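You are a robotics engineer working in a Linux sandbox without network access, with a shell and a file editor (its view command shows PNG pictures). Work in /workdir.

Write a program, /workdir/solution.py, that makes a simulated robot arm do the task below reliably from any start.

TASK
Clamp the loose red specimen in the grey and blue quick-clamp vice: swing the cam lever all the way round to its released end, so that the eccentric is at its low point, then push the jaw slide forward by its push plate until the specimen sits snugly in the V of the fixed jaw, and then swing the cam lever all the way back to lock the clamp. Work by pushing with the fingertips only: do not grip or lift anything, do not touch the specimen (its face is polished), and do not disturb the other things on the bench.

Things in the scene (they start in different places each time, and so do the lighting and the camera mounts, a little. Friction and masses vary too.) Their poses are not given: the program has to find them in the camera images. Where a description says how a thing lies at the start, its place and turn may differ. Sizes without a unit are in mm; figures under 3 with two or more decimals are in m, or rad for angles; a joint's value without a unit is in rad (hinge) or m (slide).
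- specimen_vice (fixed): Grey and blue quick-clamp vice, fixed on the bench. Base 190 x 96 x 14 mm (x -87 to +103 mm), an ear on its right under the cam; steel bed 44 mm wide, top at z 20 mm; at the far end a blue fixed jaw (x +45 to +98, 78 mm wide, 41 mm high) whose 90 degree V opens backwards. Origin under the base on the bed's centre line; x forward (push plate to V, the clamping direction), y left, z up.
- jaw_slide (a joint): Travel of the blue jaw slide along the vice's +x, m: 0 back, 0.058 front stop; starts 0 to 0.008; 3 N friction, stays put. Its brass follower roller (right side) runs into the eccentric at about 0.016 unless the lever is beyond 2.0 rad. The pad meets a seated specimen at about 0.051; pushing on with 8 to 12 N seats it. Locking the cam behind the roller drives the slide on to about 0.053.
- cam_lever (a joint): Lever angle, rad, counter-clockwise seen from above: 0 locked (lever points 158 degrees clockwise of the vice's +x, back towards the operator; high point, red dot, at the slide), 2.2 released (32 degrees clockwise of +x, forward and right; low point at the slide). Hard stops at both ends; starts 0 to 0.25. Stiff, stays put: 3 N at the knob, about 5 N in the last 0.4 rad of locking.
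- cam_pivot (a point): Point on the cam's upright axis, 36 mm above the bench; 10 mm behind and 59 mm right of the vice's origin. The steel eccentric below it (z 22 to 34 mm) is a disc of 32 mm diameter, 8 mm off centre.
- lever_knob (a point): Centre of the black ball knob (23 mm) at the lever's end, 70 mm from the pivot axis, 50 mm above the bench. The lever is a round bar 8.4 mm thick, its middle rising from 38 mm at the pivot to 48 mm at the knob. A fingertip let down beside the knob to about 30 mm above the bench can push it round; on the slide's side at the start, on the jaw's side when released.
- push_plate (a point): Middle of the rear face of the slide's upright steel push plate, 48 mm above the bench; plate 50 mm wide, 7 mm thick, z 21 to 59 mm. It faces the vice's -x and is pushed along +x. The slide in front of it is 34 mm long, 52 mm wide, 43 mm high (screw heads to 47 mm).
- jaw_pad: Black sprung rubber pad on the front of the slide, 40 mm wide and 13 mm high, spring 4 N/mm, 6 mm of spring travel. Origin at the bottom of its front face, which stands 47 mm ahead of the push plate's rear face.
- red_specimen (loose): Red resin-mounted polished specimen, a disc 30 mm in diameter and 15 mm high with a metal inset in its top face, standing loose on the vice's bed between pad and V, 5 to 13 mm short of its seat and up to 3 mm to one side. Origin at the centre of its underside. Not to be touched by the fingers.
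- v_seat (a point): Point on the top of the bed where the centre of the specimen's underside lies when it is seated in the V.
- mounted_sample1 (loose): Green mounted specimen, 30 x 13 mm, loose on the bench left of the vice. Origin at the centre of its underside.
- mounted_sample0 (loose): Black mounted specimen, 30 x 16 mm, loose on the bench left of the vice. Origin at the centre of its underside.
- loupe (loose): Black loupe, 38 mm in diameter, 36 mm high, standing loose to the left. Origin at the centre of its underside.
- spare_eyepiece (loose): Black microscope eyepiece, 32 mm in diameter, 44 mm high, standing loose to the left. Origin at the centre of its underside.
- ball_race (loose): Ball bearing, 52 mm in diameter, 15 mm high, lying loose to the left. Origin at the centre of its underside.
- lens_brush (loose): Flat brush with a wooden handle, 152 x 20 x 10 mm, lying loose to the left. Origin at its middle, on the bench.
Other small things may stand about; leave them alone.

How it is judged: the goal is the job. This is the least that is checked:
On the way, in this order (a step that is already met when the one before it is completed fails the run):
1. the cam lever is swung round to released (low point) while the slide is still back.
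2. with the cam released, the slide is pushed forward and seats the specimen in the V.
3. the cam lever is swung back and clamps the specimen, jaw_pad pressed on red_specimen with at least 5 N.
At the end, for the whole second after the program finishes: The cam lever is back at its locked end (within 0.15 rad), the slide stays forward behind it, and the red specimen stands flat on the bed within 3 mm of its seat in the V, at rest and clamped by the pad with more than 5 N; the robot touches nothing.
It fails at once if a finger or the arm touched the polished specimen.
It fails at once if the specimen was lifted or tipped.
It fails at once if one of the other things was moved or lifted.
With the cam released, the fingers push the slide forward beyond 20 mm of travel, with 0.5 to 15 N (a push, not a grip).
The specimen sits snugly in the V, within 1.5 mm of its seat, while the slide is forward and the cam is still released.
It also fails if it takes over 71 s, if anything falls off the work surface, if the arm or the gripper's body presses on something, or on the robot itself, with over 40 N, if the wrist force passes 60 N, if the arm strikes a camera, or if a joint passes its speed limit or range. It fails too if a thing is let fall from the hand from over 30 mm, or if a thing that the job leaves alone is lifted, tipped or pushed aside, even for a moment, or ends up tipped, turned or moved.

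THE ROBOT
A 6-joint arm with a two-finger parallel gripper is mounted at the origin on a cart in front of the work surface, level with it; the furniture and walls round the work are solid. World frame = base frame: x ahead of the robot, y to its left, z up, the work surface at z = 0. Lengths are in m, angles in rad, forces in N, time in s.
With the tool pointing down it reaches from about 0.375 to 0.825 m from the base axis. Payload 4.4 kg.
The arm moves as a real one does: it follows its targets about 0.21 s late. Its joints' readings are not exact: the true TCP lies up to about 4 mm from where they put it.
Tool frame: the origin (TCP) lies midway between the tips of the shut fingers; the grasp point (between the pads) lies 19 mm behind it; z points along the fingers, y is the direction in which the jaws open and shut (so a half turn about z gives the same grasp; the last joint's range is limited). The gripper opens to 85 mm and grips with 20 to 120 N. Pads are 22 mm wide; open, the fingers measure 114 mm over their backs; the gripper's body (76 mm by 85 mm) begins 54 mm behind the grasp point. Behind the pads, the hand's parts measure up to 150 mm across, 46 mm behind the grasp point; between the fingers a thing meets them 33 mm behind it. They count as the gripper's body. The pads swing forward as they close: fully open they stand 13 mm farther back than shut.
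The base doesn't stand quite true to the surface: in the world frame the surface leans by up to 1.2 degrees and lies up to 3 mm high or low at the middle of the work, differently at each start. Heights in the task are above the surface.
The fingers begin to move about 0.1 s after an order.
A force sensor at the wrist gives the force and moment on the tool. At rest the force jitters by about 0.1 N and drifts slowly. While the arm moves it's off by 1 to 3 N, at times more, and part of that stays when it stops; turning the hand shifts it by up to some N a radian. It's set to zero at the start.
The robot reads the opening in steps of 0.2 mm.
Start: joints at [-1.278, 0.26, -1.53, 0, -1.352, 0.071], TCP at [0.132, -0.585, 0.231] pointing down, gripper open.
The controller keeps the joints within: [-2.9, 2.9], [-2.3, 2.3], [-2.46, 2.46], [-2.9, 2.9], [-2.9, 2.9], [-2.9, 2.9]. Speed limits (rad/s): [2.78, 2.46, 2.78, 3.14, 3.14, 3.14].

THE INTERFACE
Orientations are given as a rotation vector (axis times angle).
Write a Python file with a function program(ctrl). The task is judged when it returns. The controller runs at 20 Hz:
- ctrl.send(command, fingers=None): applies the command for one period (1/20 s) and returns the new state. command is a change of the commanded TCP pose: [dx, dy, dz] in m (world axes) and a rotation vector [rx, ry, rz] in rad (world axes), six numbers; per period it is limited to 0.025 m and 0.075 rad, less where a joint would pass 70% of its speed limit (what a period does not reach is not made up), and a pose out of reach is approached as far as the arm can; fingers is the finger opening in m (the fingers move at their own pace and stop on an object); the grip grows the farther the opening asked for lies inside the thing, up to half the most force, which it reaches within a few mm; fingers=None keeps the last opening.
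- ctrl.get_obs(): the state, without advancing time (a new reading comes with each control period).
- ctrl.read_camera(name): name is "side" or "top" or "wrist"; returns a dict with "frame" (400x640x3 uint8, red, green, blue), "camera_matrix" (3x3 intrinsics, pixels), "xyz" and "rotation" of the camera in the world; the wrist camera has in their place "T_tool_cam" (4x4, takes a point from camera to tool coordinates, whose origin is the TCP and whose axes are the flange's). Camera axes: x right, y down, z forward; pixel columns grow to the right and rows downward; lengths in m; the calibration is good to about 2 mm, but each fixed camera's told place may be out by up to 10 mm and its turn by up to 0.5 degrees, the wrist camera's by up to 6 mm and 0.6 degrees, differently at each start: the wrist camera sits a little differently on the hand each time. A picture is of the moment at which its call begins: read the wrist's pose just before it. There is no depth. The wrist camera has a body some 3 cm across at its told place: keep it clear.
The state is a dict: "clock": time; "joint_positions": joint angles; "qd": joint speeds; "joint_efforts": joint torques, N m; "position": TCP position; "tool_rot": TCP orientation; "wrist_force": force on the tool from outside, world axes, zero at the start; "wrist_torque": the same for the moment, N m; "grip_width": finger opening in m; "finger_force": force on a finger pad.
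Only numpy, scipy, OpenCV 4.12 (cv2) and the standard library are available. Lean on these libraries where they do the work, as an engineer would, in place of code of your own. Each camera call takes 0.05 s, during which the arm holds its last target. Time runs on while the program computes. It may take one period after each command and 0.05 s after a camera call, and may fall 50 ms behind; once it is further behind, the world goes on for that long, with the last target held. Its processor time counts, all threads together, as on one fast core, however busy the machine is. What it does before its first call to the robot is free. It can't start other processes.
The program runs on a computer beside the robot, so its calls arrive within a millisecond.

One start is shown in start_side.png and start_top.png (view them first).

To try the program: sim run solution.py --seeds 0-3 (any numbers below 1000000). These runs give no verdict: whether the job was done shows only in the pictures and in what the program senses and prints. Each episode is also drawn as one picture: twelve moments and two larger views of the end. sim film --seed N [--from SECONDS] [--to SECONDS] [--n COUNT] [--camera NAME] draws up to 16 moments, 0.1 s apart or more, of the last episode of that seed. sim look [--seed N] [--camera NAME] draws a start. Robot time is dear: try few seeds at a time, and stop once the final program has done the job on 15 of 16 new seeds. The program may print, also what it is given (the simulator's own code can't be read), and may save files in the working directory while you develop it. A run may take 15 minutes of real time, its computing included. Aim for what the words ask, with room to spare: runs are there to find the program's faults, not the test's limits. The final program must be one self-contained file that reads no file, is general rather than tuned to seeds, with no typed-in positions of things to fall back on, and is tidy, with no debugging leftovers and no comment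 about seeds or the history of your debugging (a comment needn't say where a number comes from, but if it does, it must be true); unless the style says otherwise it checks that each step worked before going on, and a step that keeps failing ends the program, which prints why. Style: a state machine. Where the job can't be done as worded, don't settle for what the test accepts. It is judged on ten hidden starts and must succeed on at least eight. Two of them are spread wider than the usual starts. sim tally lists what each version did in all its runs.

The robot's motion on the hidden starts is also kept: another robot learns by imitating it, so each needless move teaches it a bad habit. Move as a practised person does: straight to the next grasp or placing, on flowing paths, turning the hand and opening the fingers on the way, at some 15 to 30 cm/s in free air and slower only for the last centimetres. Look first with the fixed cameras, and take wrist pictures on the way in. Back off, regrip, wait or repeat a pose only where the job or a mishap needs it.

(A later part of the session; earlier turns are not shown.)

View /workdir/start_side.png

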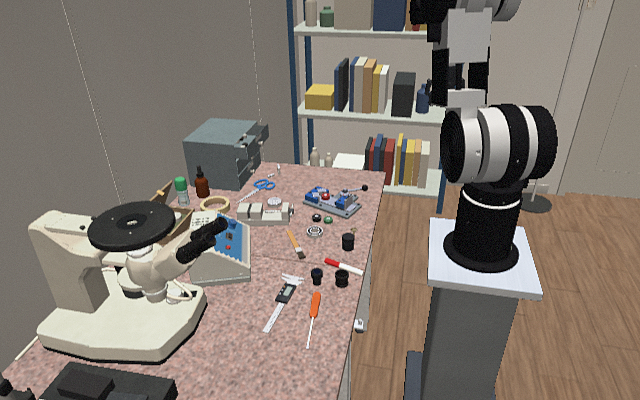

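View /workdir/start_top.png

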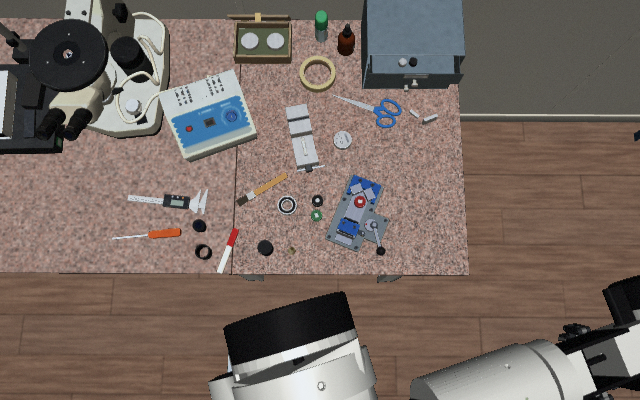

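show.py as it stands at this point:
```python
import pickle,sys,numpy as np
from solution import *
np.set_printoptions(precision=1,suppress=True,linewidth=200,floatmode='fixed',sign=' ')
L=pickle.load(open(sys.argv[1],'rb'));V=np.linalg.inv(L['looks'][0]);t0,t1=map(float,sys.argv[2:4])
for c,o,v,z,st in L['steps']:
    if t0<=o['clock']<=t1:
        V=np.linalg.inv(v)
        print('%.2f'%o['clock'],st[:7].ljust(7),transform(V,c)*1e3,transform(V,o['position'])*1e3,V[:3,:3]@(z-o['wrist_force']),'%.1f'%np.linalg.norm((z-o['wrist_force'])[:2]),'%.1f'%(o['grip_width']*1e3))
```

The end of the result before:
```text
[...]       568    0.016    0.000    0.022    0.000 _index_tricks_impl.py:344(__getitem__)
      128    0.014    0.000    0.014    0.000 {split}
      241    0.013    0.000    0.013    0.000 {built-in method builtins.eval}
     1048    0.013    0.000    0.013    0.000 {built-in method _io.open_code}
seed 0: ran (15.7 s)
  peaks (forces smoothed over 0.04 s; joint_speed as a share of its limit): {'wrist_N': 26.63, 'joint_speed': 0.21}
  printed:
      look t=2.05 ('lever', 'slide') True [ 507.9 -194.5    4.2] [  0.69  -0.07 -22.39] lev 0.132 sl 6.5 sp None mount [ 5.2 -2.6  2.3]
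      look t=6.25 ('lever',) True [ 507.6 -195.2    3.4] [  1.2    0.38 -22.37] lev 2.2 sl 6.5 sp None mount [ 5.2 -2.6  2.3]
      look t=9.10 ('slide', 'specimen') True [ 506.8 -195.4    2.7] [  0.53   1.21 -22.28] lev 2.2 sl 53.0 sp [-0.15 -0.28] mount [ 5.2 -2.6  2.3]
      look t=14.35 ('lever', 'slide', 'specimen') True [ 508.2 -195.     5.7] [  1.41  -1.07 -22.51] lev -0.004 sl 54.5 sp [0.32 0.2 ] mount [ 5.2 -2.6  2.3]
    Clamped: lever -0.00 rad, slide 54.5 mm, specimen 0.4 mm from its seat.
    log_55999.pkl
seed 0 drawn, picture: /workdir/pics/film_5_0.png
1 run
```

```bash
cd /workdir; python3 show.py log_55999.pkl 1.8 16
```

View /workdir/pics/film_5_0.png

```text
1.80 approac [ -98.1 -105.2  169.9] [-111.2 -158.6  188.4] [ 3.2  0.8  0.6] 3.3 0.0
1.85 approac [-95.0 -93.1 164.6] [-107.8 -145.8  185.5] [ 0.7  1.3  0.9] 1.5 0.0
1.90 approac [-92.3 -82.4 159.0] [-104.1 -133.0  182.9] [ 1.0  1.3 -0.2] 1.6 0.0
1.95 approac [-90.1 -73.6 153.0] [-100.4 -120.5  179.9] [-0.2  0.7  0.5] 0.7 0.0
2.00 approac [-88.4 -66.9 146.6] [ -96.8 -108.3  176.4] [ 1.3  1.3 -0.9] 1.9 0.0
2.05 approac [-87.3 -62.4 140.0] [-93.6 -96.9 172.0] [ 0.1 -0.1 -0.7] 0.1 0.0
2.15 release [-82.8 -58.4 129.4] [-85.5 -77.6 157.7] [ 1.5 -1.0  0.5] 1.8 0.0
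2.20 release [-82.4 -56.3 121.4] [-84.6 -71.1 151.7] [ 1.8  0.6 -0.5] 1.9 0.0
2.25 release [-82.8 -56.1 113.1] [-83.6 -66.5 145.7] [ 0.3 -0.4 -1.3] 0.5 0.0
2.30 release [-83.8 -58.0 104.4] [-82.4 -63.1 139.3] [ 1.1 -1.1 -1.4] 1.6 0.0
2.35 release [-85.2 -61.0  95.3] [-81.5 -60.8 132.3] [ 0.5 -0.4 -0.2] 0.7 0.0
2.40 release [-86.3 -63.4  86.1] [-81.3 -59.7 124.4] [ 0.4 -0.0  0.3] 0.4 0.0
2.45 release [-87.0 -64.8  76.6] [-81.8 -59.6 115.8] [ 1.2 -0.5  0.1] 1.3 0.0
2.50 release [-87.1 -65.0  67.0] [-82.7 -59.6 106.9] [ 1.3  0.6  0.1] 1.4 0.0
2.55 release [-87.1 -65.0  58.0] [-83.7 -60.0  97.8] [ 1.1  0.2 -0.3] 1.1 0.0
2.60 release [-87.1 -65.0  50.4] [-84.6 -60.6  88.8] [ 1.0  1.4 -0.2] 1.7 0.0
2.65 release [-87.1 -65.0  44.1] [-85.3 -61.4  79.8] [ 0.4  0.2 -0.5] 0.4 0.0
2.70 release [-87.1 -65.0  39.3] [-85.9 -61.9  70.9] [ 1.3 -0.5  0.9] 1.4 0.0
2.75 release [-87.1 -65.0  35.8] [-86.4 -62.3  62.5] [ 0.5 -1.2  1.4] 1.3 0.0
2.80 release [-87.1 -65.0  33.7] [-87.1 -62.5  54.8] [-0.0 -0.2  1.3] 0.2 0.0
2.85 release [-87.1 -65.0  33.0] [-87.7 -62.7  47.9] [ 0.1  0.9 -0.5] 0.9 0.0
2.90 swing   [-86.9 -65.7  33.0] [-88.3 -63.0  42.4] [-0.3  0.6  0.0] 0.7 0.0
2.95 swing   [-86.5 -67.1  33.0] [-88.6 -63.4  38.2] [-0.0 -0.2  0.0] 0.2 0.0
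3.00 swing   [-86.1 -68.5  33.0] [-88.7 -64.0  35.6] [ 0.5  1.2  0.1] 1.3 0.0
3.05 swing   [-85.6 -70.0  33.0] [-88.3 -64.8  34.3] [ 0.3  0.5 -0.2] 0.6 0.0
3.10 swing   [-85.1 -71.4  33.0] [-88.0 -65.8  33.7] [ 0.1 -0.7 -0.1] 0.7 0.0
3.15 swing   [-84.6 -72.8  33.0] [-87.7 -67.1  33.7] [ 0.0  0.0  0.2] 0.0 0.0
3.20 swing   [-83.6 -75.1  33.0] [-87.5 -68.5  33.7] [ 0.3  0.5 -0.1] 0.6 0.0
3.25 swing   [-82.0 -78.6  33.0] [-87.7 -70.0  33.6] [ 0.1  0.2 -0.4] 0.2 0.0
3.30 swing   [-80.8 -81.2  33.0] [-88.1 -71.6  33.2] [ 0.4  0.2  0.2] 0.4 0.0
3.35 swing   [-79.6 -84.6  33.0] [-87.8 -73.6  32.9] [ 0.7  0.8 -0.1] 1.0 0.0
3.40 swing   [-77.6 -89.2  33.0] [-86.6 -75.9  32.8] [ 2.6 -1.1 -0.7] 2.8 -0.0
3.45 swing   [-74.9 -94.5  33.0] [-84.7 -78.7  32.9] [ 8.0  0.6 -0.8] 8.0 0.0
3.50 swing   [-71.8 -99.6  33.0] [-82.5 -81.9  33.0] [ 7.0 -0.1  0.7] 7.0 0.0
3.55 swing   [ -68.2 -104.4   33.0] [-80.3 -85.7  32.9] [ 6.7  1.6  0.2] 6.9 0.0
3.60 swing   [ -64.3 -108.9   33.0] [-77.8 -90.0  32.8] [ 5.8 -0.2 -0.1] 5.8 0.0
3.65 swing   [ -60.1 -113.1   33.0] [-74.9 -94.6  32.7] [ 2.9 -1.7 -0.1] 3.3 -0.0
3.70 swing   [ -55.5 -116.9   33.0] [-71.2 -99.2  32.9] [ 1.8 -2.0  0.1] 2.7 -0.0
3.75 swing   [ -50.7 -120.3   33.0] [ -66.8 -103.9   33.2] [ 1.8 -2.0  1.3] 2.7 -0.0
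3.80 swing   [ -45.5 -123.4   33.0] [ -62.9 -108.3   33.5] [ 1.1 -3.3 -0.2] 3.5 -0.0
3.85 swing   [ -40.2 -126.0   33.0] [ -58.7 -112.5   33.6] [ 0.3 -4.6  0.6] 4.6 -0.0
3.90 swing   [ -34.7 -128.3   33.0] [ -54.2 -116.3   33.6] [ 1.3 -3.2  1.2] 3.5 -0.0
3.95 swing   [ -29.0 -130.0   33.0] [ -49.5 -119.7   33.5] [ 2.6 -3.4  0.2] 4.3 -0.0
4.00 swing   [ -23.2 -131.4   33.0] [ -44.6 -122.7   33.3] [ 3.8 -2.4 -0.2] 4.4 -0.0
4.05 swing   [ -17.3 -132.2   33.0] [ -39.6 -125.5   33.0] [ 2.5 -1.9 -0.7] 3.2 -0.0
4.10 swing   [ -11.3 -132.6   33.0] [ -34.4 -127.7   32.8] [ 2.4 -1.7 -0.3] 3.0 -0.0
4.15 swing   [  -5.4 -132.5   33.0] [ -29.0 -129.6   32.6] [ 2.5 -1.5  0.2] 2.9 -0.0
4.20 swing   [   0.6 -132.0   33.0] [ -23.4 -131.0   32.5] [ 2.3 -1.9 -1.1] 3.0 -0.0
4.25 swing   [   6.5 -130.9   33.0] [ -17.6 -131.9   32.4] [ 3.3 -2.2 -1.0] 4.0 0.0
4.30 swing   [  12.2 -129.5   33.0] [ -11.8 -132.8   32.4] [ 3.7 -3.2 -1.1] 4.9 0.0
4.35 swing   [  17.9 -127.5   33.0] [  -6.2 -133.6   32.3] [ 3.8 -2.1  0.5] 4.4 0.0
4.40 swing   [  23.3 -125.1   33.0] [  -0.5 -134.3   32.3] [ 5.0 -1.0 -0.4] 5.1 0.0
4.45 swing   [  27.7 -122.8   33.0] [   5.1 -134.4   32.2] [ 3.3 -0.7  0.7] 3.4 0.0
4.50 swing   [  30.8 -121.0   33.0] [  10.8 -133.7   32.1] [ 4.5 -1.7  0.4] 4.8 0.0
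4.55 swing   [  32.5 -119.8   33.0] [  16.0 -132.1   32.0] [ 4.9 -3.3  0.1] 6.0 0.0
4.60 swing   [  33.0 -119.4   33.0] [  20.9 -129.9   31.8] [ 4.5 -1.8 -0.9] 4.8 0.0
4.65 swing   [  33.4 -119.2   33.0] [  25.2 -127.6   31.6] [ 3.6 -0.5 -0.6] 3.7 0.0
4.70 swing   [  33.7 -119.0   33.0] [  28.3 -125.4   31.5] [ 3.7  0.9 -1.4] 3.8 0.0
4.75 swing   [  34.0 -118.7   33.0] [  30.3 -123.5   31.4] [ 3.6  1.1 -1.6] 3.8 0.0
4.80 swing   [  34.3 -118.5   33.0] [  31.5 -122.1   31.7] [ 2.9  1.4  0.7] 3.3 -0.0
4.85 swing   [  34.6 -118.3   33.0] [  32.2 -121.0   32.1] [ 1.7  2.3  2.5] 2.8 -0.0
4.90 swing   [  35.0 -118.0   33.0] [  32.6 -120.3   32.4] [ 1.2  2.6  2.1] 2.8 -0.0
4.95 swing   [  35.3 -117.8   33.0] [  33.0 -119.8   32.7] [ 1.5  2.2  2.4] 2.7 -0.0
5.00 swing   [  35.6 -117.6   33.0] [  33.5 -119.4   33.1] [ 1.9  2.1  2.5] 2.8 -0.0
5.05 swing   [  35.9 -117.3   33.0] [  34.0 -119.1   33.6] [ 4.6  2.9  3.2] 5.4 -0.0
5.10 swing   [  36.2 -117.1   33.0] [  34.3 -118.7   34.0] [ 8.5  4.9  8.6] 9.8 -0.0
5.15 swing   [  36.5 -116.8   33.0] [  34.5 -118.5   34.3] [ 10.6   7.0  12.2] 12.6 -0.0
5.20 check_r [  36.0 -117.3   33.1] [  34.5 -118.3   34.4] [  9.1   6.4  10.9] 11.0 -0.0
5.25 check_r [  34.4 -118.5   33.9] [  34.5 -118.2   34.3] [ 9.3  7.9  9.7] 12.1 -0.0
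5.30 check_r [  32.7 -119.9   36.7] [  34.5 -118.2   34.2] [ 8.9  7.9  8.4] 11.8 -0.0
5.35 check_r [  31.4 -120.9   41.5] [  34.5 -118.2   34.1] [ 8.1  7.7  7.4] 11.1 -0.0
5.40 check_r [  30.6 -121.5   48.0] [  34.3 -118.2   34.2] [ 5.3  7.5  1.2] 9.2 -0.0
5.45 check_r [  30.3 -121.7   55.7] [  33.7 -118.1   34.7] [ 0.7  7.4  3.9] 7.4 -0.0
5.50 check_r [  29.9 -121.6   62.8] [  32.8 -117.9   36.4] [ 0.5  1.2  0.5] 1.3 -0.0
5.55 check_r [  28.0 -120.8   68.7] [  31.8 -117.7   39.8] [-1.3 -2.3 -2.8] 2.6 -0.0
5.60 check_r [  24.1 -119.0   73.7] [  30.9 -117.7   45.0] [-1.1 -2.2 -2.2] 2.4 0.0
5.65 check_r [  18.0 -116.3   78.0] [  30.8 -118.1   52.1] [-0.5 -1.9 -2.6] 1.9 0.0
5.70 check_r [  10.0 -112.8   81.2] [  31.4 -118.4   60.5] [-2.1 -1.4 -3.5] 2.5 0.0
5.75 check_r [   1.2 -108.9   83.3] [  31.3 -118.4   68.9] [-3.1 -1.2 -3.6] 3.3 0.0
5.80 check_r [  -7.7 -104.9   84.4] [  28.7 -118.0   75.9] [-3.4 -1.9 -3.6] 3.9 0.0
5.85 check_r [ -16.7 -100.9   84.9] [  23.7 -117.2   81.3] [-2.8 -1.2 -2.8] 3.0 0.0
5.90 check_r [-25.6 -96.9  85.0] [  16.8 -115.2   85.0] [-2.9 -0.0 -4.2] 2.9 0.0
5.95 check_r [-34.4 -92.5  85.0] [   8.6 -112.3   87.5] [-3.6 -2.3 -3.9] 4.2 0.0
6.00 check_r [-42.9 -87.5  85.0] [  -0.7 -108.5   89.1] [-2.7 -3.2 -4.0] 4.2 0.0
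6.05 check_r [-51.0 -81.9  85.0] [ -10.4 -104.4   90.2] [-1.8 -2.0 -3.0] 2.7 0.0
6.10 check_r [-58.5 -75.6  85.0] [-20.1 -99.9  90.9] [-1.9 -2.8 -3.4] 3.3 0.0
6.15 check_r [-65.2 -68.4  85.0] [-29.7 -95.1  91.4] [-0.6 -1.8 -3.5] 1.9 0.0
6.20 check_r [-70.7 -60.3  85.0] [-38.2 -90.0  91.6] [-1.0 -1.4 -3.3] 1.7 0.0
6.25 check_r [-74.8 -51.4  85.0] [-45.9 -84.2  91.8] [-0.6 -0.6 -3.0] 0.8 0.0
6.35 seat    [-77.9 -40.3  85.5] [-60.2 -69.1  93.1] [ 1.2  0.5  0.0] 1.3 0.0
6.40 seat    [-78.8 -30.5  85.3] [-65.2 -62.6  93.2] [ 1.3  0.1  1.7] 1.3 0.0
6.45 seat    [-79.5 -20.9  84.7] [-68.4 -56.0  93.3] [ 0.8  0.1  1.0] 0.8 0.0
6.50 seat    [-80.1 -12.6  83.4] [-70.8 -48.8  92.9] [ 1.7  1.4  1.4] 2.2 0.0
6.55 seat    [-80.6  -5.9  81.3] [-73.0 -40.8  91.9] [ 1.5  2.2  1.2] 2.6 0.0
6.60 seat    [-80.9  -1.2  78.5] [-74.6 -32.4  90.7] [ 0.8  1.0  1.3] 1.3 0.0
6.65 seat    [-81.0   1.1  75.1] [-75.8 -24.1  89.2] [-0.8 -0.2  1.0] 0.8 0.0
6.70 seat    [-81.0   1.5  70.8] [-76.4 -16.6  87.6] [-1.4 -0.8 -0.2] 1.6 0.0
6.75 seat    [-81.0   1.4  65.2] [-76.2 -10.3  86.1] [-0.0 -0.1  0.4] 0.1 0.0
6.80 seat    [-80.9   1.4  58.2] [-76.0  -5.5  84.0] [ 0.3  0.0  0.7] 0.3 0.0
6.85 seat    [-80.9   1.3  51.7] [-76.0  -2.4  80.7] [-0.8 -0.6 -0.7] 1.0 0.0
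6.90 seat    [-80.8   1.3  46.6] [-76.1  -0.7  76.0] [ 0.8 -0.1 -1.3] 0.8 0.0
6.95 seat    [-80.8   1.2  43.0] [-76.8   0.1  69.9] [ 0.4 -0.2 -0.3] 0.4 0.0
7.00 seat    [-80.8   1.2  40.9] [-78.0   0.2  62.7] [ 0.1 -0.2  0.1] 0.3 0.0
7.05 seat    [-80.8   1.2  40.1] [-79.8   0.0  55.4] [-0.2  0.7  0.2] 0.7 0.0
7.10 push_sl [-80.0   1.2  40.1] [-81.6  -0.2  48.7] [-0.1 -0.4  0.3] 0.4 0.0
7.15 push_sl [-78.5   1.2  40.1] [-83.2  -0.4  43.3] [ 0.1 -0.9  0.1] 0.9 0.0
7.20 push_sl [-77.0   1.1  40.1] [-84.0  -0.4  39.8] [ 0.7  0.4  1.2] 0.8 0.0
7.25 push_sl [-75.5   1.1  40.1] [-84.0  -0.3  38.1] [ 0.4 -0.0  1.6] 0.5 0.0
7.30 push_sl [-74.0   1.1  40.1] [-83.7  -0.3  37.4] [ 0.1  0.1  1.0] 0.1 0.0
7.35 push_sl [-72.5   1.0  40.1] [-83.4  -0.2  37.2] [-0.1  0.0  0.6] 0.1 0.0
7.40 push_sl [-70.3   1.0  40.1] [-82.7  -0.1  37.5] [ 0.7  0.1  0.4] 0.7 0.0
7.45 push_sl [-67.3   0.9  40.1] [-80.8   0.1  38.4] [ 1.2 -0.5  0.8] 1.3 0.0
7.50 push_sl [-64.3   0.9  40.1] [-77.7   0.5  39.7] [ 0.8  0.1  0.5] 0.8 0.0
7.55 push_sl [-61.3   0.8  40.1] [-74.1   1.0  40.8] [ 5.9  1.1  5.5] 6.0 0.0
7.60 push_sl [-58.3   0.8  40.1] [-70.2   1.4  41.6] [ 4.1  2.1  3.9] 4.6 -0.0
7.65 push_sl [-55.3   0.7  40.1] [-66.6   1.9  41.7] [ 4.3  4.0  0.7] 5.9 -0.0
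7.70 push_sl [-52.3   0.6  40.0] [-63.2   2.3  41.5] [ 4.0  2.0 -1.3] 4.5 -0.0
7.75 push_sl [-49.3   0.6  40.0] [-60.0   2.7  40.9] [ 4.5  1.8 -2.5] 4.9 -0.0
7.80 push_sl [-46.3   0.5  40.0] [-56.9   2.9  40.3] [ 3.7  0.0 -2.7] 3.7 -0.0
7.85 push_sl [-43.4   0.5  40.0] [-53.8   2.9  39.8] [ 3.0 -1.1 -2.7] 3.2 -0.0
7.90 push_sl [-41.4   0.4  40.0] [-51.4   2.5  39.4] [ 3.9 -3.0 -1.4] 4.9 -0.0
7.95 push_sl [-39.9   0.4  40.0] [-49.1   2.0  39.3] [ 4.0 -2.9  0.1] 5.0 -0.0
8.00 push_sl [-38.4   0.4  40.0] [-46.5   1.6  39.4] [ 4.0 -2.2  1.4] 4.6 0.0
8.05 push_sl [-36.9   0.3  40.0] [-44.0   1.2  39.5] [ 3.7 -2.9  2.4] 4.8 0.0
8.10 push_sl [-35.4   0.3  40.0] [-41.9   0.9  39.7] [ 3.3 -2.6  1.9] 4.2 0.0
8.15 push_sl [-33.9   0.3  40.0] [-40.2   0.6  39.9] [ 3.8 -1.5  2.8] 4.2 0.0
8.20 push_sl [-32.4   0.2  40.0] [-38.6   0.4  40.1] [ 3.9 -1.7  3.2] 4.3 0.0
8.25 push_sl [-31.0   0.2  40.0] [-37.1   0.3  40.3] [ 3.2 -0.8  3.6] 3.3 0.0
8.30 push_sl [-30.6   0.2  40.0] [-35.6   0.2  40.6] [ 3.2 -0.6  3.9] 3.3 0.0
8.35 push_sl [-30.3   0.2  40.0] [-34.1   0.1  40.8] [ 3.8  0.4  3.3] 3.8 0.0
8.40 push_sl [-30.0   0.2  40.0] [-32.6   0.1  40.9] [ 3.2 -0.3  3.3] 3.3 0.0
8.45 push_sl [-29.7   0.2  40.0] [-31.4   0.1  40.9] [ 3.9 -0.8  2.1] 4.0 0.0
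8.50 push_sl [-29.4   0.2  40.0] [-30.6   0.1  40.8] [ 3.2 -1.4 -1.7] 3.5 0.0
8.55 push_sl [-29.1   0.2  40.0] [-30.0   0.1  40.7] [ 3.2 -0.5 -2.0] 3.2 0.0
8.60 push_sl [-28.8   0.2  40.0] [-29.6   0.1  40.7] [ 3.2 -0.6 -2.0] 3.2 0.0
8.65 push_sl [-28.5   0.2  40.0] [-29.4   0.1  40.7] [ 3.1 -0.6 -1.4] 3.2 0.0
8.70 push_sl [-28.2   0.1  40.0] [-29.2   0.0  40.8] [ 3.5 -1.1 -0.0] 3.7 0.0
8.75 push_sl [-27.9   0.1  40.0] [-29.1   0.0  40.8] [ 4.0 -1.4  1.1] 4.3 0.0
8.80 push_sl [-27.6   0.1  40.0] [-28.9   0.0  40.8] [ 4.6 -1.7  0.9] 4.9 0.0
8.85 push_sl [-27.3   0.1  40.0] [-28.7   0.0  40.8] [ 5.7 -1.9  0.0] 6.0 0.0
8.90 push_sl [-27.0   0.1  40.0] [-28.4   0.0  40.7] [ 6.3 -1.9 -1.5] 6.6 0.0
8.95 push_sl [-26.7   0.1  40.0] [-28.1   0.0  40.8] [ 7.6 -1.9 -3.1] 7.8 0.0
9.00 push_sl [-26.7   0.1  40.0] [-27.9   0.1  40.7] [ 8.1 -2.2 -4.7] 8.4 0.0
9.05 push_sl [-26.7   0.1  40.0] [-27.6   0.0  40.7] [ 9.1 -2.2 -5.7] 9.3 0.0
9.10 push_sl [-26.7   0.1  40.0] [-27.5   0.0  40.7] [ 9.8 -2.6 -6.8] 10.1 0.0
9.20 lock    [-27.4   0.2  40.4] [-27.2   0.0  41.1] [ 2.9 -0.7 -5.0] 2.8 0.0
9.25 lock    [-29.4   0.2  41.2] [-27.2   0.0  41.0] [ 3.1 -0.8 -5.1] 3.0 0.0
9.30 lock    [-31.7   0.3  43.8] [-27.2   0.1  41.1] [ 2.9 -0.7 -4.9] 2.9 0.0
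9.35 lock    [-33.4   0.3  48.5] [-27.2   0.0  41.1] [ 2.9 -0.7 -4.9] 2.8 0.0
9.40 lock    [-34.4   0.3  54.9] [-27.4   0.0  41.2] [-3.6  0.2  5.7] 3.5 0.0
9.45 lock    [-34.7   0.3  61.7] [-27.8  -0.0  42.2] [-5.3  2.0  6.2] 5.6 0.0
9.50 lock    [-34.1  -0.1  67.3] [-28.7  -0.1  44.6] [-7.3  2.3  4.2] 7.6 0.0
9.55 lock    [-31.8  -1.6  72.1] [-30.1  -0.2  48.5] [-8.1  2.0  5.0] 8.2 0.0
9.60 lock    [-27.5  -4.5  76.3] [-31.5  -0.3  53.9] [-9.0  2.3  2.6] 9.3 0.0
9.65 lock    [-21.5  -8.6  79.7] [-31.9  -0.4  60.2] [-9.2  2.2  3.1] 9.4 0.0
9.70 lock    [-13.9 -13.7  82.1] [-32.6  -1.3  66.0] [-7.2  1.3  3.9] 7.2 0.0
9.75 lock    [ -5.9 -19.1  83.6] [-31.9  -3.1  71.2] [-6.6  2.2  3.8] 6.8 0.0
9.80 lock    [  2.1 -24.6  84.5] [-28.3  -5.9  76.5] [-5.8  1.6  4.1] 5.9 0.0
9.85 lock    [ 10.2 -30.1  84.9] [-21.5  -9.5  82.2] [-6.5  2.0  2.9] 6.7 0.0
9.90 lock    [ 18.3 -35.5  85.0] [-13.1 -13.8  87.1] [-5.7  1.6  4.1] 5.8 0.0
9.95 lock    [ 26.4 -41.0  84.9] [ -4.5 -18.7  90.5] [-6.6  1.4  3.9] 6.7 0.0
10.00 lock    [ 34.5 -46.5  84.5] [  3.7 -23.9  92.0] [-7.0  0.4  3.9] 6.9 0.0
10.05 lock    [ 42.5 -51.9  83.8] [ 11.3 -29.3  92.1] [-6.9  0.7  4.1] 6.8 0.0
10.10 lock    [ 50.1 -57.1  82.7] [ 18.5 -34.7  91.3] [-8.4  1.7  3.9] 8.5 0.0
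10.15 lock    [ 56.5 -61.3  81.2] [ 25.7 -40.2  90.0] [-6.8  0.5  5.0] 6.7 0.0
10.20 lock    [ 61.5 -64.7  79.2] [ 33.1 -45.6  88.8] [-6.6  1.1  4.5] 6.6 0.0
10.25 lock    [ 65.0 -67.1  76.7] [ 40.5 -50.9  87.5] [-5.6  2.3  3.6] 5.9 0.0
10.30 lock    [ 66.6 -68.2  73.7] [ 47.6 -55.7  86.1] [-8.1  2.9  3.0] 8.6 0.0
10.35 lock    [ 66.7 -68.3  70.0] [ 53.9 -59.9  84.3] [-8.5  3.5  4.3] 9.1 0.0
10.40 lock    [ 66.7 -68.3  64.9] [ 58.9 -63.2  82.0] [-7.4  2.2  3.1] 7.6 0.0
10.45 lock    [ 66.7 -68.3  58.4] [ 61.7 -65.6  79.0] [-7.8  1.9  3.9] 7.9 0.0
10.50 lock    [ 66.7 -68.3  50.9] [ 62.4 -66.9  75.2] [-7.8  2.6  2.3] 8.2 0.0
10.55 lock    [ 66.7 -68.3  44.4] [ 63.1 -67.6  70.7] [-8.2  2.3  2.7] 8.5 0.0
10.60 lock    [ 66.7 -68.3  39.4] [ 65.0 -67.8  66.1] [-8.4  2.4  3.3] 8.7 0.0
10.65 lock    [ 66.7 -68.3  35.9] [ 67.0 -67.8  61.6] [-8.5  2.6  2.7] 8.9 0.0
10.70 lock    [ 66.7 -68.3  33.8] [ 68.7 -67.9  56.9] [-9.0  2.3  2.4] 9.3 0.0
10.75 lock    [ 66.7 -68.3  33.0] [ 69.9 -68.0  52.2] [-8.1  3.2  2.6] 8.7 0.0
10.80 swing   [ 66.5 -69.0  33.0] [ 70.3 -68.1  47.3] [ 0.9  1.5  0.6] 1.7 0.0
10.85 swing   [ 66.1 -70.4  33.0] [ 69.5 -68.1  42.5] [ 0.6  0.8  1.9] 1.0 0.0
10.90 swing   [ 65.6 -71.8  33.0] [ 68.1 -68.1  38.3] [-0.3 -0.3  1.5] 0.4 0.0
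10.95 swing   [ 65.1 -73.2  33.0] [ 66.8 -68.5  35.4] [-0.1 -0.3  1.6] 0.3 0.0
11.00 swing   [ 64.6 -74.5  33.0] [ 65.9 -69.3  33.8] [ 0.5 -0.5  1.8] 0.7 0.0
11.05 swing   [ 64.0 -75.9  33.0] [ 65.4 -70.4  33.2] [ 0.0 -1.0  1.0] 1.0 0.0
11.10 swing   [ 63.0 -78.1  33.0] [ 64.9 -71.8  32.7] [ 0.4  0.1  1.3] 0.4 0.0
11.15 swing   [ 61.3 -81.6  33.0] [ 64.5 -73.2  32.2] [ 1.1 -0.4  1.3] 1.2 0.0
11.20 swing   [ 59.6 -84.5  33.0] [ 63.8 -74.9  31.7] [ 1.4 -0.9  1.5] 1.7 0.0
11.25 swing   [ 58.4 -87.5  33.0] [ 63.0 -76.8  31.3] [-0.5 -2.9 -1.2] 3.0 -0.0
11.30 swing   [ 56.4 -91.8  33.0] [ 61.9 -79.1  31.0] [-0.6 -1.8 -1.5] 1.9 -0.0
11.35 swing   [ 53.5 -96.9  33.0] [ 60.6 -81.8  31.2] [-0.2 -2.4 -0.6] 2.4 -0.0
11.40 swing   [  50.2 -101.8   33.0] [ 59.1 -84.9  31.5] [-0.3 -2.9  2.3] 2.9 -0.0
11.45 swing   [  46.5 -106.5   33.0] [ 57.4 -88.5  32.0] [-0.8 -2.4  3.5] 2.5 -0.0
11.50 swing   [  42.5 -110.8   33.0] [ 55.5 -92.7  32.5] [-1.0 -2.5  4.0] 2.7 -0.0
11.55 swing   [  38.1 -114.8   33.0] [ 53.0 -97.2  33.0] [-0.7 -2.7  2.0] 2.8 -0.0
11.60 swing   [  33.4 -118.4   33.0] [  50.0 -101.9   33.3] [-0.1 -3.6  1.7] 3.6 -0.0
11.65 swing   [  28.5 -121.7   33.0] [  46.4 -106.4   33.5] [-0.8 -4.1  0.7] 4.2 -0.0
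11.70 swing   [  23.3 -124.6   33.0] [  42.4 -110.7   33.5] [-0.5 -2.6  1.0] 2.6 -0.0
11.75 swing   [  17.9 -127.0   33.0] [  38.1 -114.6   33.5] [-2.0 -2.0  1.1] 2.8 -0.0
11.80 swing   [  12.4 -129.0   33.0] [  33.5 -118.2   33.6] [-1.0 -2.4  1.1] 2.6 -0.0
11.85 swing   [   6.6 -130.6   33.0] [  28.7 -121.5   33.6] [-1.3 -1.4  0.8] 1.9 -0.0
11.90 swing   [   0.8 -131.8   33.0] [  23.6 -124.3   33.7] [-2.5 -2.0  1.7] 3.2 -0.0
11.95 swing   [  -5.1 -132.4   33.0] [  18.3 -126.6   33.8] [-3.7 -2.3  2.2] 4.3 -0.0
12.00 swing   [ -11.0 -132.6   33.0] [  12.8 -128.6   33.9] [-2.7 -2.0  2.6] 3.3 -0.0
12.05 swing   [ -16.9 -132.4   33.0] [   7.2 -130.1   33.9] [-2.1 -3.1  2.8] 3.7 -0.0
12.10 swing   [ -22.8 -131.6   33.0] [   1.5 -131.2   34.0] [-2.5 -3.1  2.3] 3.9 0.0
12.15 swing   [ -28.6 -130.5   33.0] [  -4.3 -131.9   34.0] [-3.8 -3.4  1.9] 5.1 0.0
12.20 swing   [ -34.3 -128.8   33.0] [ -10.0 -132.2   34.1] [-3.7 -2.8  0.6] 4.6 0.0
12.25 swing   [ -39.8 -126.7   33.0] [ -15.8 -132.0   34.2] [-3.1 -4.3  1.7] 5.3 0.0
12.30 swing   [ -45.2 -124.2   33.0] [ -21.5 -131.4   34.3] [-2.9 -2.5  1.9] 3.8 0.0
12.35 swing   [ -50.3 -121.2   33.0] [ -27.3 -130.5   34.3] [-3.6 -2.7  1.9] 4.5 0.0
12.40 swing   [ -55.1 -117.9   33.0] [ -33.1 -129.7   34.4] [-1.5 -0.8  2.1] 1.7 0.0
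12.45 swing   [ -58.8 -115.0   33.0] [ -38.8 -128.7   34.5] [-3.3 -3.1  0.8] 4.5 0.0
12.50 swing   [ -61.2 -112.9   33.0] [ -44.1 -127.3   34.6] [-3.7 -2.9  1.7] 4.7 0.0
12.55 swing   [ -62.4 -111.7   33.0] [ -49.2 -125.1   34.7] [-2.9 -1.6  0.7] 3.3 0.0
12.60 swing   [ -62.8 -111.3   33.0] [ -53.7 -122.4   34.9] [-1.6  0.3  0.6] 1.6 -0.0
12.65 swing   [ -63.1 -111.0   33.0] [ -57.0 -119.7   35.2] [-3.8  0.2  2.5] 3.8 -0.0
12.70 swing   [ -63.4 -110.8   33.0] [ -59.2 -117.2   35.4] [-3.3  2.2  3.7] 3.9 -0.0
12.75 swing   [ -63.6 -110.5   33.0] [ -60.6 -115.2   35.6] [-1.5  2.9  3.8] 3.2 -0.0
12.80 swing   [ -63.9 -110.2   33.0] [ -61.3 -113.8   35.4] [-0.4  3.4  3.2] 3.3 -0.0
12.85 swing   [ -64.2 -109.9   33.0] [ -61.9 -112.8   35.0] [ 0.9  4.5  0.1] 4.6 -0.0
12.90 swing   [ -64.5 -109.6   33.0] [ -62.2 -112.2   34.7] [ 1.7  5.2 -2.2] 5.5 -0.0
12.95 swing   [ -64.7 -109.3   33.0] [ -62.4 -111.7   34.4] [ 0.4  4.8 -3.2] 4.9 -0.0
13.00 swing   [ -65.0 -109.1   33.0] [ -62.7 -111.3   34.0] [-1.1  4.2 -3.6] 4.4 -0.0
13.05 swing   [ -65.3 -108.8   33.0] [ -63.2 -110.9   33.6] [-2.2  3.3 -3.8] 4.0 -0.0
13.10 swing   [ -65.5 -108.5   33.0] [ -63.7 -110.4   33.1] [-2.9  2.1 -3.3] 3.7 -0.0
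13.15 swing   [ -65.8 -108.2   33.0] [ -64.5 -110.0   32.5] [-3.6  2.4 -2.7] 4.4 -0.0
13.20 swing   [ -66.1 -107.9   33.0] [ -65.1 -109.5   32.2] [-3.3  2.2 -2.7] 4.0 -0.0
13.25 swing   [ -66.3 -107.6   33.0] [ -65.3 -109.2   32.2] [-6.4  5.0 -3.3] 8.2 -0.0
13.30 swing   [ -66.6 -107.3   33.0] [ -65.3 -109.0   32.4] [-7.1  7.7 -0.6] 10.4 -0.0
13.35 check_l [ -66.1 -107.8   33.1] [ -65.3 -108.8   32.7] [-7.7  9.7  2.3] 12.3 -0.0
13.40 check_l [ -64.9 -109.2   33.8] [ -65.3 -108.6   32.9] [-8.5 11.5  5.3] 14.2 -0.0
13.45 check_l [ -63.4 -110.9   36.5] [ -65.4 -108.6   33.0] [-9.2 12.0  7.1] 15.0 -0.0
13.50 check_l [ -62.4 -112.1   41.0] [ -65.3 -108.5   33.1] [-9.1 12.0  8.0] 14.9 -0.0
13.55 check_l [ -61.7 -112.9   47.1] [ -65.3 -108.5   33.1] [-9.1 12.0  8.0] 14.9 -0.0
13.60 check_l [ -61.4 -113.3   54.7] [ -65.3 -108.5   33.2] [-8.8 12.0  8.5] 14.7 -0.0
13.65 check_l [ -61.5 -113.2   63.7] [ -66.0 -108.5   33.8] [-16.9  13.1  16.4] 21.0 -0.0
13.70 check_l [ -62.7 -112.5   73.1] [ -67.2 -108.6   36.1] [-11.1  17.5  19.5] 20.4 -0.0
13.75 check_l [ -64.7 -111.3   82.4] [ -68.6 -108.8   40.3] [-1.9  9.9  7.9] 9.9 -0.0
13.80 check_l [ -67.2 -109.7   91.6] [ -69.6 -108.8   46.5] [ 1.2  1.6  0.6] 2.0 -0.0
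13.85 check_l [ -70.0 -108.0  100.6] [ -69.8 -108.8   54.2] [ 1.4  0.0  1.2] 1.4 -0.0
13.90 check_l [ -73.1 -106.1  109.5] [ -70.0 -108.7   63.0] [ 0.9  1.1  1.1] 1.5 0.0
13.95 check_l [ -76.2 -104.2  117.7] [ -71.0 -108.5   72.4] [ 1.8  0.8  0.6] 2.0 0.0
14.00 check_l [ -78.9 -102.5  124.5] [ -72.4 -108.2   82.1] [ 1.9 -0.6 -0.6] 2.0 0.0
14.05 check_l [ -81.3 -101.1  130.1] [ -73.6 -107.5   92.2] [ 1.7 -0.7  1.0] 1.8 0.0
14.10 check_l [ -83.1 -100.0  134.5] [ -74.7 -106.3  102.2] [ 1.7 -0.9 -0.9] 1.9 0.0
14.15 check_l [-84.4 -99.2 137.5] [ -75.6 -104.9  111.6] [ 1.7 -1.9  0.9] 2.6 0.0
14.20 check_l [-85.2 -98.7 139.2] [ -76.6 -103.5  120.0] [ 0.8 -0.7  0.5] 1.1 0.0
14.25 check_l [-85.5 -98.5 140.0] [ -78.0 -102.2  127.1] [ 0.3 -0.1  0.9] 0.4 0.0
14.30 check_l [-85.5 -98.5 140.0] [ -79.3 -101.1  132.7] [ 0.9 -1.1  0.3] 1.4 0.0
14.35 check_l [-85.5 -98.5 140.0] [ -80.3 -100.2  136.7] [ 0.7 -0.5  0.6] 0.9 0.0
```

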